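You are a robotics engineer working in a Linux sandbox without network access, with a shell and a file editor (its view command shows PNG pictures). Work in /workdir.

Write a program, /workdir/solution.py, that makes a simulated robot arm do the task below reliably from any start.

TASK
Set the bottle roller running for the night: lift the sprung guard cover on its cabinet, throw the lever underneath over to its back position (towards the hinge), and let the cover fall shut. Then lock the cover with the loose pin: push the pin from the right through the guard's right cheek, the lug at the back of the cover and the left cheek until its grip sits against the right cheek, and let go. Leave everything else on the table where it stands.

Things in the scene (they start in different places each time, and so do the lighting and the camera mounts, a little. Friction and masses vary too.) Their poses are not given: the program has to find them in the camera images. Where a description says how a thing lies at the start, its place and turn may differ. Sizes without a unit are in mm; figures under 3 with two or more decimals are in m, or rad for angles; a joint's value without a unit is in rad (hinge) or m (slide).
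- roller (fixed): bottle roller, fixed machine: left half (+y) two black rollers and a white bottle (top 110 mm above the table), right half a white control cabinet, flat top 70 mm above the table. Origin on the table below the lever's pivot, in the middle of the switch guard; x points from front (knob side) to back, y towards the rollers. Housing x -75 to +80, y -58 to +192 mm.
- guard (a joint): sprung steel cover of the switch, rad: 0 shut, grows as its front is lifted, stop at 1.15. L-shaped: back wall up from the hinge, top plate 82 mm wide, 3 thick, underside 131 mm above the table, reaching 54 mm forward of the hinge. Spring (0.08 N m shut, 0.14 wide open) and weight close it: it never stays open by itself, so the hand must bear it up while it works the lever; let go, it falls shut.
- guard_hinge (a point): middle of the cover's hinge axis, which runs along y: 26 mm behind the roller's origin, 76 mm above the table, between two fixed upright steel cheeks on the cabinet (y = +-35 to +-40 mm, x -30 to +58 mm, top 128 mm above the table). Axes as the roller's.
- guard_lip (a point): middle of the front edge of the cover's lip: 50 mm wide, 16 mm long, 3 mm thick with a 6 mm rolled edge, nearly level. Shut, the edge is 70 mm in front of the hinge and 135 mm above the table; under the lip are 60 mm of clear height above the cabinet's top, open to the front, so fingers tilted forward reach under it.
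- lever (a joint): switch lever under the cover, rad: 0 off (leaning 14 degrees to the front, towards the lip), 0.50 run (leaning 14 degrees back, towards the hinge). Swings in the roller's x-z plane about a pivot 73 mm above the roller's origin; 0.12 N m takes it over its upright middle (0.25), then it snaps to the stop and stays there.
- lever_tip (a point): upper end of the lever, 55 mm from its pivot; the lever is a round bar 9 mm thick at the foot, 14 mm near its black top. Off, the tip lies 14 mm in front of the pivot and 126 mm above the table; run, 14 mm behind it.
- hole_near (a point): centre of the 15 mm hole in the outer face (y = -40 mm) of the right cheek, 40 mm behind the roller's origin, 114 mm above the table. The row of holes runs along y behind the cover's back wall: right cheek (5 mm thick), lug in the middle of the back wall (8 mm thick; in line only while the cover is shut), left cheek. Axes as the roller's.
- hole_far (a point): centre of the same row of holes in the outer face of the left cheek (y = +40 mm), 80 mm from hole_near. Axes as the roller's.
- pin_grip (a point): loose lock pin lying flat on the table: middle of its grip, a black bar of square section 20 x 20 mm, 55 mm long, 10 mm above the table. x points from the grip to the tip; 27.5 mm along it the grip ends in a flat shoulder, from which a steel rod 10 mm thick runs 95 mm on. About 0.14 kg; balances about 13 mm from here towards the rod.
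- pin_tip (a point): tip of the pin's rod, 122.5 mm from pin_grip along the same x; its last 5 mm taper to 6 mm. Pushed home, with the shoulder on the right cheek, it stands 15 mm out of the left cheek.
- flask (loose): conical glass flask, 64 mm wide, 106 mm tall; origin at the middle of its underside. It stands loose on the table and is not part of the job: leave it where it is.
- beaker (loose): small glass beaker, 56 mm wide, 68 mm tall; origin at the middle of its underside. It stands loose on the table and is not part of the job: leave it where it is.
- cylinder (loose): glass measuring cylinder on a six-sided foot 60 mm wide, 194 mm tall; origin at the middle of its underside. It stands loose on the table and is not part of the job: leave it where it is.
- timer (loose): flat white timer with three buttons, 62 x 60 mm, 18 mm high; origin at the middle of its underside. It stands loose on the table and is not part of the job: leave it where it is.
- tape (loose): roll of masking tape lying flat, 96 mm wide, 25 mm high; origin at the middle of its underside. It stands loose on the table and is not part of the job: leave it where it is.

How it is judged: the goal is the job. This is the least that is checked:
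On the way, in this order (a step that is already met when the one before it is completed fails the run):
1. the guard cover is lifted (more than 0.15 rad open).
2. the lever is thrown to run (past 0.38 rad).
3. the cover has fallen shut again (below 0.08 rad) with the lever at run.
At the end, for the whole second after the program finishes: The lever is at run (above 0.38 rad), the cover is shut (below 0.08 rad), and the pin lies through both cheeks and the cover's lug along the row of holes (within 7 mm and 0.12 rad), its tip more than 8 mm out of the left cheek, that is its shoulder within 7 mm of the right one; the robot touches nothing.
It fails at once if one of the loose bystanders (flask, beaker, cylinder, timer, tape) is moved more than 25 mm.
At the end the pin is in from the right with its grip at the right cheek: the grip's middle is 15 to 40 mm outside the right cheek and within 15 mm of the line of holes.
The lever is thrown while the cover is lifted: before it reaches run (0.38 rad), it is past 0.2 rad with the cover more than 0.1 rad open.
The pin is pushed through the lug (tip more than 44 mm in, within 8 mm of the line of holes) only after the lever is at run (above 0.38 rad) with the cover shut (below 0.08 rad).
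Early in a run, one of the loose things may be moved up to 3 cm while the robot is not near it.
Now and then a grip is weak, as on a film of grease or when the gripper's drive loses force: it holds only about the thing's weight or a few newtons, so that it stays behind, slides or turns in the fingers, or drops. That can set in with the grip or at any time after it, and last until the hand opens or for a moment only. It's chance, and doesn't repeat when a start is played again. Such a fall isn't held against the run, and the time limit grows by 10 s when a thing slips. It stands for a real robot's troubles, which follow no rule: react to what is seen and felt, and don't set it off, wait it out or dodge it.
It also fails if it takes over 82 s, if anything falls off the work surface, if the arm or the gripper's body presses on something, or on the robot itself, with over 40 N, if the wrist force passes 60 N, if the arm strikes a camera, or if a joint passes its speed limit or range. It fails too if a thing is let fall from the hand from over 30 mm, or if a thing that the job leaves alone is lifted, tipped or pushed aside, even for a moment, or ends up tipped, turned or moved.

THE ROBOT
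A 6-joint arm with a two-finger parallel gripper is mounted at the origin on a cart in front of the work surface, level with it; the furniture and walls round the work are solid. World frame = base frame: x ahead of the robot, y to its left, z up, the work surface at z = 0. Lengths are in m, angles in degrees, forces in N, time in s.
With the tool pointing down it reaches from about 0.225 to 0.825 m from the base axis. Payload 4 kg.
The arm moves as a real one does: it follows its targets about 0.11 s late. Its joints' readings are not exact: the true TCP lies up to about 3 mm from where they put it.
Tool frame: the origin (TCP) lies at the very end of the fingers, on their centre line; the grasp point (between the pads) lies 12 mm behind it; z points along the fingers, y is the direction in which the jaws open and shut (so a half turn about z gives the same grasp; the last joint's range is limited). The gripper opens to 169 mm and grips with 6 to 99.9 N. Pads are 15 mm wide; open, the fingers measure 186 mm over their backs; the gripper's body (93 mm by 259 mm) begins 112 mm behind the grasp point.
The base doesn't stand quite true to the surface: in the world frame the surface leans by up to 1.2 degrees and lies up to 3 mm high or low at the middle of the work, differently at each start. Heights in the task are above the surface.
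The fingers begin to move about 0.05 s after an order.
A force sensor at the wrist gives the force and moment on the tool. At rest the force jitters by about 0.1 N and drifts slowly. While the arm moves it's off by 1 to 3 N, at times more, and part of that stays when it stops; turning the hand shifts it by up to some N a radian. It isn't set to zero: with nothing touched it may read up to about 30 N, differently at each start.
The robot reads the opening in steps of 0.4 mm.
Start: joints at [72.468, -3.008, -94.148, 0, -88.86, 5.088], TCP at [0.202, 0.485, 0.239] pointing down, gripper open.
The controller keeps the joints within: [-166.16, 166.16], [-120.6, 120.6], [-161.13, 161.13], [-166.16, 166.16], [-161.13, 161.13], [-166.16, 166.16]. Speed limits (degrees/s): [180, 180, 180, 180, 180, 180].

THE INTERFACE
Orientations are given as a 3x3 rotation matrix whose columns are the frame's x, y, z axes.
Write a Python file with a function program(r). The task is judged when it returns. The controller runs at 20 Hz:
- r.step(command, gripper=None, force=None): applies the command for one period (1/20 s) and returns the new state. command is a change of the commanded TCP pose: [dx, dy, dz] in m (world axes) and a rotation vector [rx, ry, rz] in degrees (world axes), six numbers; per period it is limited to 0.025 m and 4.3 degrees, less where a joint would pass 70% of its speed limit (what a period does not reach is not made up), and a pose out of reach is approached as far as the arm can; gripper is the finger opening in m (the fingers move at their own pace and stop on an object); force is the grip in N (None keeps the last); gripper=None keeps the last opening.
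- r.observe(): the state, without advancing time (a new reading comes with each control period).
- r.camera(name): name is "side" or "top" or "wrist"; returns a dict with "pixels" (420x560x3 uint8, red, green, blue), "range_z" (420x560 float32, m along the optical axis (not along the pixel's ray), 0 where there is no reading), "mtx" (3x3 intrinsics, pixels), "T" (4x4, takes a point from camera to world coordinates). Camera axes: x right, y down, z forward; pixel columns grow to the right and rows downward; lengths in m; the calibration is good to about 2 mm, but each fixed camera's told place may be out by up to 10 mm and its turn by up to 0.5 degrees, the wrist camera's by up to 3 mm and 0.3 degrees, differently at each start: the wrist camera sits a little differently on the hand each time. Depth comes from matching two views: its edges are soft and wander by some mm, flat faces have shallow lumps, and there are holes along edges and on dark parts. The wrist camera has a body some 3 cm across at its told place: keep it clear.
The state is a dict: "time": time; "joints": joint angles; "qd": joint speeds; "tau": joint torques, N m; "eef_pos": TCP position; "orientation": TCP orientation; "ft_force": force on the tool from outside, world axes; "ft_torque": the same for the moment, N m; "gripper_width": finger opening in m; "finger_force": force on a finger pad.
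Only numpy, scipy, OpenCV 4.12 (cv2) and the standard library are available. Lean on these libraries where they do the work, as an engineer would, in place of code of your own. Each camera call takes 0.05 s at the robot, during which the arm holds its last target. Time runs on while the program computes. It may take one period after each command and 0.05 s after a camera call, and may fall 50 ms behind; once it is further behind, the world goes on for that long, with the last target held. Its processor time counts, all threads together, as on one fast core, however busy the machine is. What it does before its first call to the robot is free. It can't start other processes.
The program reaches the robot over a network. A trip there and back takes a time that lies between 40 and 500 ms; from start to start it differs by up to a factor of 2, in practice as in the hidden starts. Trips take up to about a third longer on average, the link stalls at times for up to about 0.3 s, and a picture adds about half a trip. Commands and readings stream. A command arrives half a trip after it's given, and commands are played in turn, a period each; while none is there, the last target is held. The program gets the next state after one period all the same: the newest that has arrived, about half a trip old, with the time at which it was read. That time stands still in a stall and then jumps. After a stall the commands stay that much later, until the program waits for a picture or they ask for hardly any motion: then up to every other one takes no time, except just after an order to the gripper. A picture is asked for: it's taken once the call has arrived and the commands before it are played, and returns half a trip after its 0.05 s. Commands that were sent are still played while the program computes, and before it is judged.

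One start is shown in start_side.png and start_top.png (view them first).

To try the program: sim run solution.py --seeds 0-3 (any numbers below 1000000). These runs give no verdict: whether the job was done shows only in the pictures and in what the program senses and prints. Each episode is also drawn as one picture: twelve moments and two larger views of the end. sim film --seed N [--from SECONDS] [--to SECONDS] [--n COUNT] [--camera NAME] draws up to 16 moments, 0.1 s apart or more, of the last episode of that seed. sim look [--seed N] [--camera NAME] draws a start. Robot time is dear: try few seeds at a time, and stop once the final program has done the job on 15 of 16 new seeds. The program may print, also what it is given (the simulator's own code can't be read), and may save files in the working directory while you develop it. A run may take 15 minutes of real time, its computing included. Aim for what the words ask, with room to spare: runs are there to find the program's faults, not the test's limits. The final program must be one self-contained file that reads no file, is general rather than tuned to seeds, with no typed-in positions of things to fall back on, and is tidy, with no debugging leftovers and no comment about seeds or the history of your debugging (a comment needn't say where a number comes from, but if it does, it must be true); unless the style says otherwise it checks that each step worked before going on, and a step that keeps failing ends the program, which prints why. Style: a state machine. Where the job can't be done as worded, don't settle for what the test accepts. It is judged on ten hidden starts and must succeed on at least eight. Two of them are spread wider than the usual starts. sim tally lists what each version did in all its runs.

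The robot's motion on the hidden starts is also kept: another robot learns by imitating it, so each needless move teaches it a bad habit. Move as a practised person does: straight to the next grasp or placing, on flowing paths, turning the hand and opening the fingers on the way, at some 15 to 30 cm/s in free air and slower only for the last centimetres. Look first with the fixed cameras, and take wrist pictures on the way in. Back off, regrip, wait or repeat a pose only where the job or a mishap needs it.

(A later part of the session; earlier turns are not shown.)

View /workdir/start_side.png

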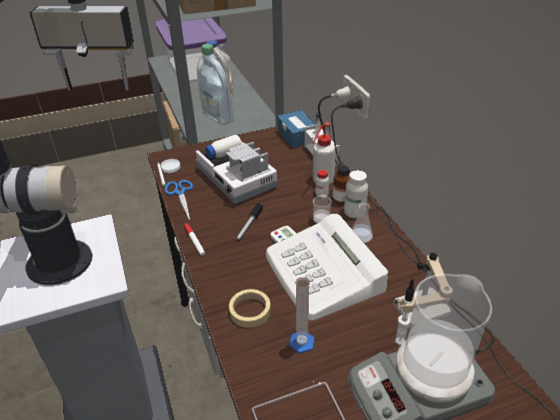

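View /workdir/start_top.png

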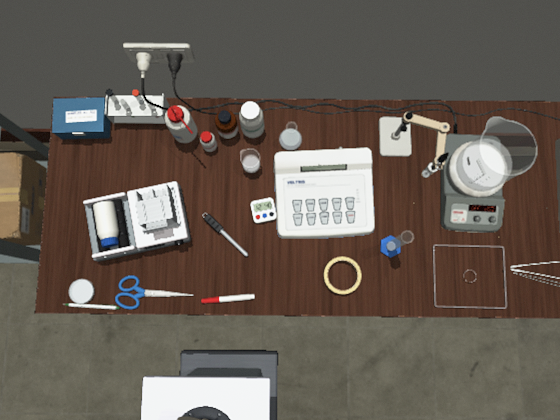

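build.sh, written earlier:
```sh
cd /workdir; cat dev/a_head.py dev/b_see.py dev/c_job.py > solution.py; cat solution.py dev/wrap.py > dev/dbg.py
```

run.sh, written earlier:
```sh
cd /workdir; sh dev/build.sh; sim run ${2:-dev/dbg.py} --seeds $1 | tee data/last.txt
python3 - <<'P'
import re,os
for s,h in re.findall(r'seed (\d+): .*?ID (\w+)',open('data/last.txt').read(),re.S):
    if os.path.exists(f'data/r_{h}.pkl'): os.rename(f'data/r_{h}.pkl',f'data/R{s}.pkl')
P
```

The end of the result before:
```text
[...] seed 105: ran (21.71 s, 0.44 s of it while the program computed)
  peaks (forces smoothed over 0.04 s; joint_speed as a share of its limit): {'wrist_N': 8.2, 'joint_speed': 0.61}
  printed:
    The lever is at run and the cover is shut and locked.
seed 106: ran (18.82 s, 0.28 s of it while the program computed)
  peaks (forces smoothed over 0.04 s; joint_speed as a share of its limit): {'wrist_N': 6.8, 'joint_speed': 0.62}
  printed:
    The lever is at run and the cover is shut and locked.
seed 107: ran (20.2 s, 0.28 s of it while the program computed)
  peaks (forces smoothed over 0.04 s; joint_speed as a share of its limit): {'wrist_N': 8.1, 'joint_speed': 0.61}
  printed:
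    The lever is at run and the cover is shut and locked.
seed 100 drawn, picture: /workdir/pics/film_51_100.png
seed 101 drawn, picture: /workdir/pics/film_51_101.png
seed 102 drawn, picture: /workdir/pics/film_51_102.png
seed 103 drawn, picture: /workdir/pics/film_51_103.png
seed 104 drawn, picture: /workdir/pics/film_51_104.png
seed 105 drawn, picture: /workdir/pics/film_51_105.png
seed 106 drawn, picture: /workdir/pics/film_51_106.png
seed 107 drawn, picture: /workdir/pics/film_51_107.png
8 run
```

```bash
cd /workdir; sim run solution.py --seeds 108-115 | grep -v drawn; python3 - <<'E'
import cv2,numpy as np,glob
for name,seeds in(('m',range(100,108)),('m2',range(108,116))):
    t=[]
    for s in seeds:
        im=cv2.imread(sorted(glob.glob(f'pics/film_*_{s}.png'))[-1])
        a=cv2.resize(im[0:225,0:300],(400,300));b=cv2.resize(im[450:675,900:1200],(400,300));w=im[675:975,180:480].copy();cv2.putText(w,str(s),(5,290),0,.8,(0,255,255),2)
        t.append(np.hstack([a[:,60:],b[:,60:],w]))
    cv2.imwrite(name+'.png',np.vstack([np.hstack(t[i:i+2]) for i in range(0,8,2)]))
E
```

View /workdir/m.png

View /workdir/m2.png

```text
seed 108: ran (21.33 s, 0.4 s of it while the program computed)
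  peaks (forces smoothed over 0.04 s; joint_speed as a share of its limit): {'wrist_N': 5.99, 'joint_speed': 0.39}
  printed:
    The lever is at run and the cover is shut and locked.
seed 109: ran (23.53 s, 0.39 s of it while the program computed)
  peaks (forces smoothed over 0.04 s; joint_speed as a share of its limit): {'wrist_N': 6.27, 'joint_speed': 0.48}
  printed:
    The lever is at run and the cover is shut and locked.
seed 110: ran (22.09 s, 0.27 s of it while the program computed)
  peaks (forces smoothed over 0.04 s; joint_speed as a share of its limit): {'wrist_N': 6.89, 'joint_speed': 0.46}
  printed:
    The lever is at run and the cover is shut and locked.
seed 111: ran (19.77 s, 0.23 s of it while the program computed)
  peaks (forces smoothed over 0.04 s; joint_speed as a share of its limit): {'wrist_N': 7.88, 'joint_speed': 0.61}
  printed:
    The lever is at run and the cover is shut and locked.
seed 112: ran (23.06 s, 0.39 s of it while the program computed)
  peaks (forces smoothed over 0.04 s; joint_speed as a share of its limit): {'wrist_N': 7.16, 'joint_speed': 0.61}
  printed:
    12.7 s: the pin has slipped out of the fingers
    The lever is at run and the cover is shut and locked.
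seed 113: ran (20.13 s, 0.34 s of it while the program computed)
  peaks (forces smoothed over 0.04 s; joint_speed as a share of its limit): {'wrist_N': 7.88, 'joint_speed': 0.38}
  printed:
    The lever is at run and the cover is shut and locked.
seed 114: ran (20.13 s, 0.35 s of it while the program computed)
  peaks (forces smoothed over 0.04 s; joint_speed as a share of its limit): {'wrist_N': 6.45, 'joint_speed': 0.62}
  printed:
    The lever is at run and the cover is shut and locked.
seed 115: ran (20.73 s, 0.38 s of it while the program computed)
  peaks (forces smoothed over 0.04 s; joint_speed as a share of its limit): {'wrist_N': 9.61, 'joint_speed': 0.58}
  printed:
    The lever is at run and the cover is shut and locked.
8 run
```

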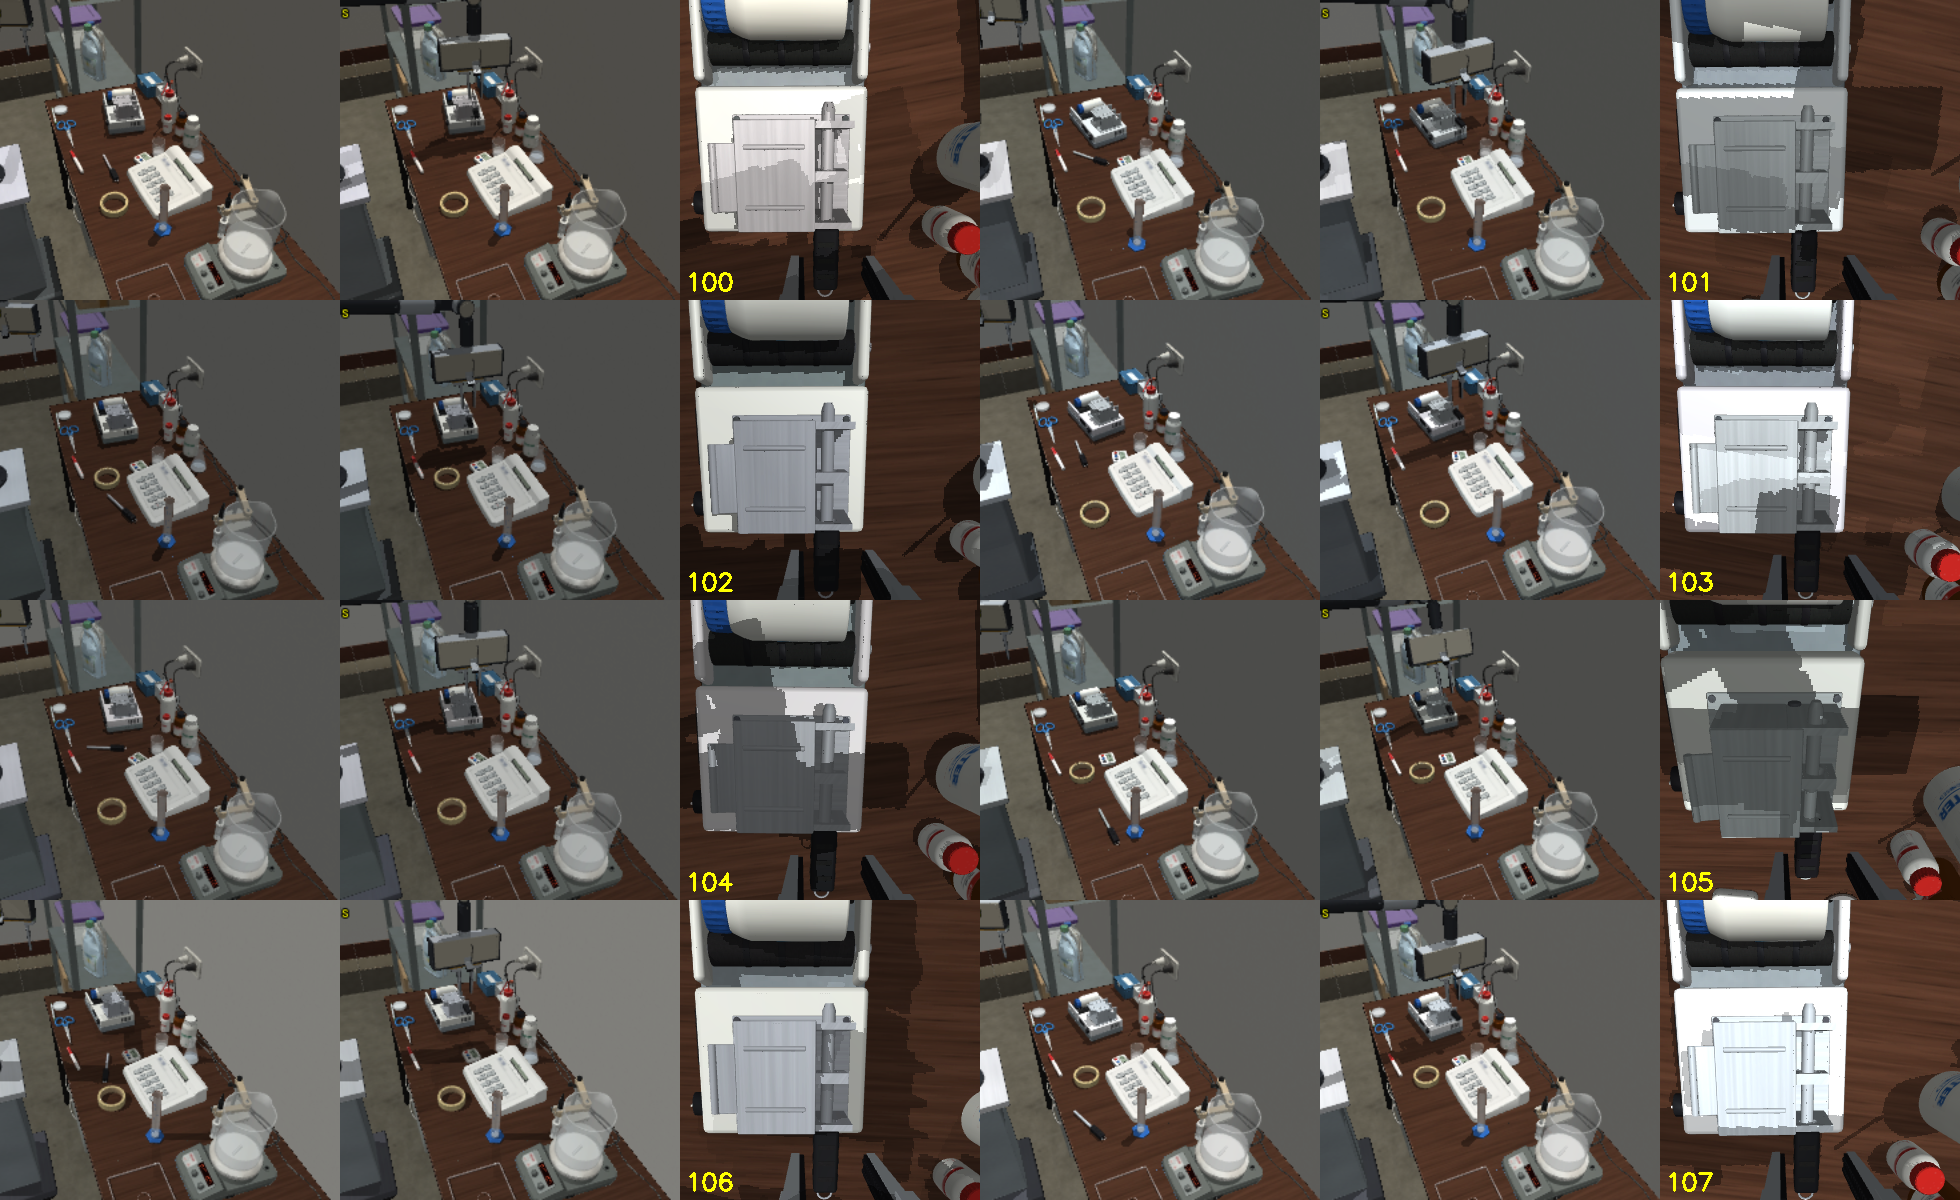

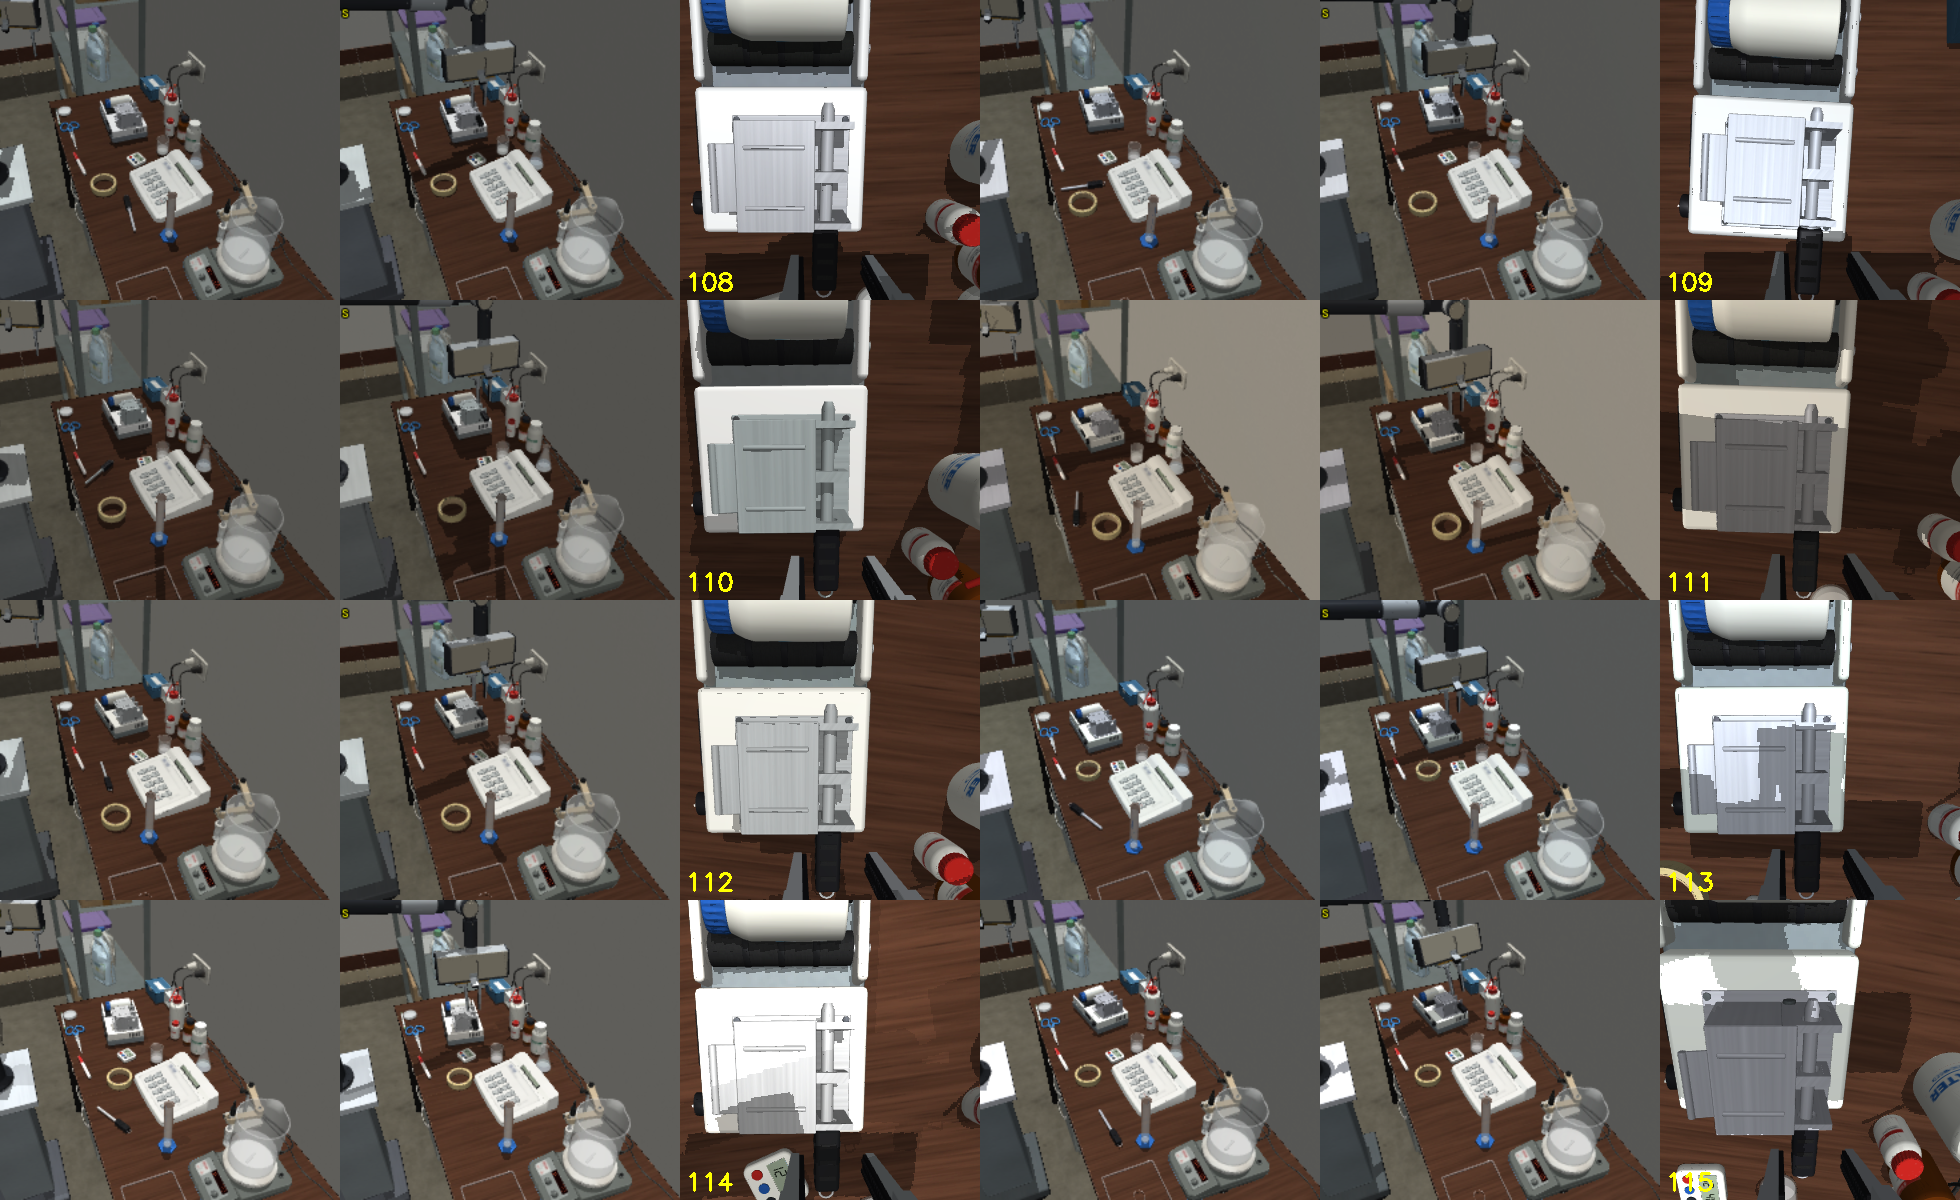

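```bash
cd /workdir; cat > dev/t9.py <<'E'
import pickle,sys,glob,re,collections
sys.path.insert(0,'.')
from solution import *
for gain in ((1,1,1),(.7,.7,.7),(.55,.55,.55),(.45,.45,.45),(.62,.58,.53),(1.3,1.3,1.3)):
    c=collections.Counter()
    def P(p): return Picture({**p,'pixels':np.clip(p['pixels']*np.array(gain),0,255).astype(np.uint8)})
    for f in glob.glob('data/R*.pkl'):
        log,pics,snaps,c2h=pickle.load(open(f,'rb'))
        for tag,n,p,st in pics:
            if tag=='reach_pin' or (tag=='survey'):
                def g(pic):
                    tb=find_table(pic)
                    if n=='wrist':pic.mask(hand_pixels(pic,pic.T@c2h,6))
                    return find_pin(pic,tb,.035)
                a,b=g(Picture(p)),g(P(p));c[n+' n']+=1;c[n+' bad']+=int(a is None or b is None or np.linalg.norm((a-b)[:3,3])>.004)
            if tag=='aim_pin':
                a,b=(held_pin(q,q.T@c2h) for q in(Picture(p),P(p)))
                if a is not None: c['held bad']+=int(b is None or np.linalg.norm((a-b)[:3,3])>.002)
            if tag in('check_seat','release_pin'):
                hole=snaps[-1][1]['roller']@frame(HOLE,90);a,b=shoulder_gap(Picture(p),hole),shoulder_gap(P(p),hole);c['gap n']+=1;c['gap bad']+=int(b is None or abs(a-b)>.003)
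                if gain==(1,1,1) and a>.002: print(f,tag,round(a,4))
    print(gain,dict(c))
E
python3 dev/t9.py; python3 - <<'E'
import cv2,glob
for s in(104,105,111):
    im=cv2.imread(sorted(glob.glob(f'/workdir/pics/film_*_{s}.png'))[-1]);print(s,im[675+195:675+205,180+146:180+150].mean((0,1)))
E
```

```text
data/R16.pkl check_seat 0.0076
data/R11.pkl check_seat 0.008
(1, 1, 1) {'top n': 19, 'top bad': 0, 'wrist n': 24, 'wrist bad': 0, 'held bad': 0, 'gap n': 38, 'gap bad': 0}
(0.7, 0.7, 0.7) {'top n': 19, 'top bad': 0, 'wrist n': 24, 'wrist bad': 2, 'held bad': 0, 'gap n': 38, 'gap bad': 14}
(0.55, 0.55, 0.55) {'top n': 19, 'top bad': 0, 'wrist n': 24, 'wrist bad': 8, 'held bad': 0, 'gap n': 38, 'gap bad': 26}
(0.45, 0.45, 0.45) {'top n': 19, 'top bad': 0, 'wrist n': 24, 'wrist bad': 20, 'held bad': 0, 'gap n': 38, 'gap bad': 32}
(0.62, 0.58, 0.53) {'top n': 19, 'top bad': 0, 'wrist n': 24, 'wrist bad': 5, 'held bad': 0, 'gap n': 38, 'gap bad': 22}
(1.3, 1.3, 1.3) {'top n': 19, 'top bad': 0, 'wrist n': 24, 'wrist bad': 0, 'held bad': 0, 'gap n': 38, 'gap bad': 1}
104 [76.3   74.025 71.7  ]
105 [103.875 103.775  98.15 ]
111 [91.45 92.55 94.9 ]
```

```bash
cd /workdir; PYTHONPATH=dev python3 - <<'E'
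from sub import sub
sub('dev/a_head.py',("CYLINDER_TOP = 0.195\nBLACK, BLACK_IN_GLARE = 85, 125\n","CYLINDER_TOP = 0.195\n\n# Brightness that parts the grip from the rod in usual light, dim light and glare, and the match each must reach\nBLACK_LIMITS = ((85, 0.7), (55, 0.7), (35, 0.7), (125, 0.8))\n"))
sub('dev/b_see.py',
("(rod[..., 0, 2] > 50)","(rod[..., 0, 2] > 0.6 * limit)"),
(("def find_pin","    p = pic.cloud(table)\n    black"),'''def likeliest_pin(pic, table, highest, limit):
    """The best match, and its frame, among the grip-sized patches darker than limit and lower than highest."""
'''),
("best = (0.65 if limit == BLACK else 0.8, None)","best = (0.0, None)"),
(("    if best[1] is not None:\n        return refine_pin","\n\ndef held_pin"),'''    return best


def find_pin(pic, table, highest):
    """The frame of the pin where it lies, with its grip's top below highest; None if it isn't seen."""
    best, found = 0.0, None
    for limit, needed in BLACK_LIMITS:
        match, pin = likeliest_pin(pic, table, highest, limit)
        if match > max(best, needed):
            best, found = match, pin
        if best > 0.95:
            break
    return None if found is None else refine_pin(pic, found, 0.007)
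'''),
("    for limit in (BLACK, BLACK_IN_GLARE):\n","    steel = np.percentile(brightest(pic.sample(hole, grid(np.linspace(0.008, 0.030, 12), [0.0], 0.003))), 25)\n    for limit in (0.5 * steel, 0.85 * steel):\n"),
)
E
sh dev/build.sh; python3 dev/t9.py; awk 'length>120' solution.py; python3 - <<'E'
import pickle,solution as S,numpy as np
from solution import *
res=[]
for s in range(20):
    d=pickle.load(open(f'data/F{s}.pkl','rb'));o=[]
    for n,hi in(('top',.17),('side',.035)):
        pic=Picture(d[n]);tb=find_table(pic);pin=find_pin(pic,tb,.035)
        if pin is None: o.append('miss');continue
        q=pic.cloud(pin);pic.mask(ndimage.maximum_filter(pic.valid&(abs(q[...,0])<.04)&(abs(q[...,1])<.02),9));o.append(find_pin(pic,tb,hi) is None)
    res.append(o)
print(res)
E
```

```text
data/R16.pkl check_seat 0.0081
data/R5.pkl release_pin 0.003
data/R11.pkl check_seat 0.0075
(1, 1, 1) {'top n': 19, 'top bad': 0, 'wrist n': 24, 'wrist bad': 0, 'held bad': 0, 'gap n': 38, 'gap bad': 0}
(0.7, 0.7, 0.7) {'top n': 19, 'top bad': 0, 'wrist n': 24, 'wrist bad': 0, 'held bad': 0, 'gap n': 38, 'gap bad': 0}
(0.55, 0.55, 0.55) {'top n': 19, 'top bad': 0, 'wrist n': 24, 'wrist bad': 0, 'held bad': 0, 'gap n': 38, 'gap bad': 0}
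(0.45, 0.45, 0.45) {'top n': 19, 'top bad': 0, 'wrist n': 24, 'wrist bad': 0, 'held bad': 0, 'gap n': 38, 'gap bad': 0}
(0.62, 0.58, 0.53) {'top n': 19, 'top bad': 0, 'wrist n': 24, 'wrist bad': 1, 'held bad': 0, 'gap n': 38, 'gap bad': 0}
(1.3, 1.3, 1.3) {'top n': 19, 'top bad': 0, 'wrist n': 24, 'wrist bad': 0, 'held bad': 0, 'gap n': 38, 'gap bad': 0}
[[True, True], [True, True], [True, True], [True, True], [True, True], [True, True], [True, True], [True, True], [True, True], [True, True], [True, True], [True, True], [True, True], [True, True], [True, True], [True, True], [True, True], [True, True], [True, True], [True, True]]
```

```bash
cd /workdir; sed -i 's/high - low < 0.16 \* high/high - low < 0.2 * high/' dev/b_see.py; sed -i 's/if self.gap > 0.004:/if self.gap > 0.005:/' dev/c_job.py; sh dev/build.sh; python3 dev/t9.py | tail -6; sim run solution.py --seeds 200-207 | grep -v drawn
```

```text
(1, 1, 1) {'top n': 19, 'top bad': 0, 'wrist n': 24, 'wrist bad': 0, 'held bad': 0, 'gap n': 38, 'gap bad': 0}
(0.7, 0.7, 0.7) {'top n': 19, 'top bad': 0, 'wrist n': 24, 'wrist bad': 0, 'held bad': 0, 'gap n': 38, 'gap bad': 0}
(0.55, 0.55, 0.55) {'top n': 19, 'top bad': 0, 'wrist n': 24, 'wrist bad': 0, 'held bad': 0, 'gap n': 38, 'gap bad': 0}
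(0.45, 0.45, 0.45) {'top n': 19, 'top bad': 0, 'wrist n': 24, 'wrist bad': 0, 'held bad': 0, 'gap n': 38, 'gap bad': 0}
(0.62, 0.58, 0.53) {'top n': 19, 'top bad': 0, 'wrist n': 24, 'wrist bad': 0, 'held bad': 0, 'gap n': 38, 'gap bad': 0}
(1.3, 1.3, 1.3) {'top n': 19, 'top bad': 0, 'wrist n': 24, 'wrist bad': 0, 'held bad': 0, 'gap n': 38, 'gap bad': 0}
seed 200: ran (20.59 s, 0.33 s of it while the program computed)
  peaks (forces smoothed over 0.04 s; joint_speed as a share of its limit): {'wrist_N': 6.33, 'joint_speed': 0.62}
  printed:
    The lever is at run and the cover is shut and locked.
seed 201: ran (27.29 s, 0.16 s of it while the program computed)
  peaks (forces smoothed over 0.04 s; joint_speed as a share of its limit): {'wrist_N': 6.98, 'joint_speed': 0.43}
  printed:
    14.1 s: the pin has slipped out of the fingers
    The lever is at run and the cover is shut and locked.
seed 202: ran (19.91 s, 0.28 s of it while the program computed)
  peaks (forces smoothed over 0.04 s; joint_speed as a share of its limit): {'wrist_N': 7.25, 'joint_speed': 0.47}
  printed:
    The lever is at run and the cover is shut and locked.
seed 203: ran (20.94 s, 0.41 s of it while the program computed)
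  peaks (forces smoothed over 0.04 s; joint_speed as a share of its limit): {'wrist_N': 6.65, 'joint_speed': 0.62}
  printed:
    The lever is at run and the cover is shut and locked.
seed 204: ran (22.67 s, 0.14 s of it while the program computed)
  peaks (forces smoothed over 0.04 s; joint_speed as a share of its limit): {'wrist_N': 7.29, 'joint_speed': 0.43}
  printed:
    The lever is at run and the cover is shut and locked.
seed 205: ran (20.1 s, 0.35 s of it while the program computed)
  peaks (forces smoothed over 0.04 s; joint_speed as a share of its limit): {'wrist_N': 12.8, 'joint_speed': 0.62}
  printed:
    The lever is at run and the cover is shut and locked.
seed 206: ran (15.92 s, 0.45 s of it while the program computed)
  peaks (forces smoothed over 0.04 s; joint_speed as a share of its limit): {'wrist_N': 6.58, 'joint_speed': 0.23}
  printed:
    9.6 s: the pin is not under the hand
    10.9 s: the pin is not under the hand
    12.2 s: the pin is not under the hand
    13.4 s: the pin is not under the hand
    14.6 s: the pin is not under the hand
    Stopped: locate_pin keeps failing: the pin is not under the hand
seed 207: ran (19.98 s, 0.36 s of it while the program computed)
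  peaks (forces smoothed over 0.04 s; joint_speed as a share of its limit): {'wrist_N': 7.48, 'joint_speed': 0.41}
  printed:
    The lever is at run and the cover is shut and locked.
8 run
```

```bash
cd /workdir; sh dev/run.sh 206 | cut -c1-200; python3 dev/show.py 206 locate_pin,reach_pin; python3 -c "
import cv2;im=cv2.imread('m.png');cv2.imwrite('m.png',im[:680])"
```

View /workdir/m.png

```text
seed 206: ran (15.76 s, 0.46 s of it while the program computed)
  peaks (forces smoothed over 0.04 s; joint_speed as a share of its limit): {'wrist_N': 6.56, 'joint_speed': 0.23}
  printed:
    9.5 s: the pin is not under the hand
    10.8 s: the pin is not under the hand
    12.0 s: the pin is not under the hand
    13.2 s: the pin is not under the hand
    14.4 s: the pin is not under the hand
    Stopped: locate_pin keeps failing: the pin is not under the hand
    ID 52c276 survey 2.7  | find_guard 0.2  | throw_lever 2.3  maxF 6.9 | shut_cover 1.3  | check_cover 0.2  | locate_pin 0.6  | reach_pin 2.1  | locate_pin 0.5  | reach_pin 0.7  | locate_pin 0.6  | r
seed 206 drawn, picture: /workdir/pics/film_68_206.png
1 run
```

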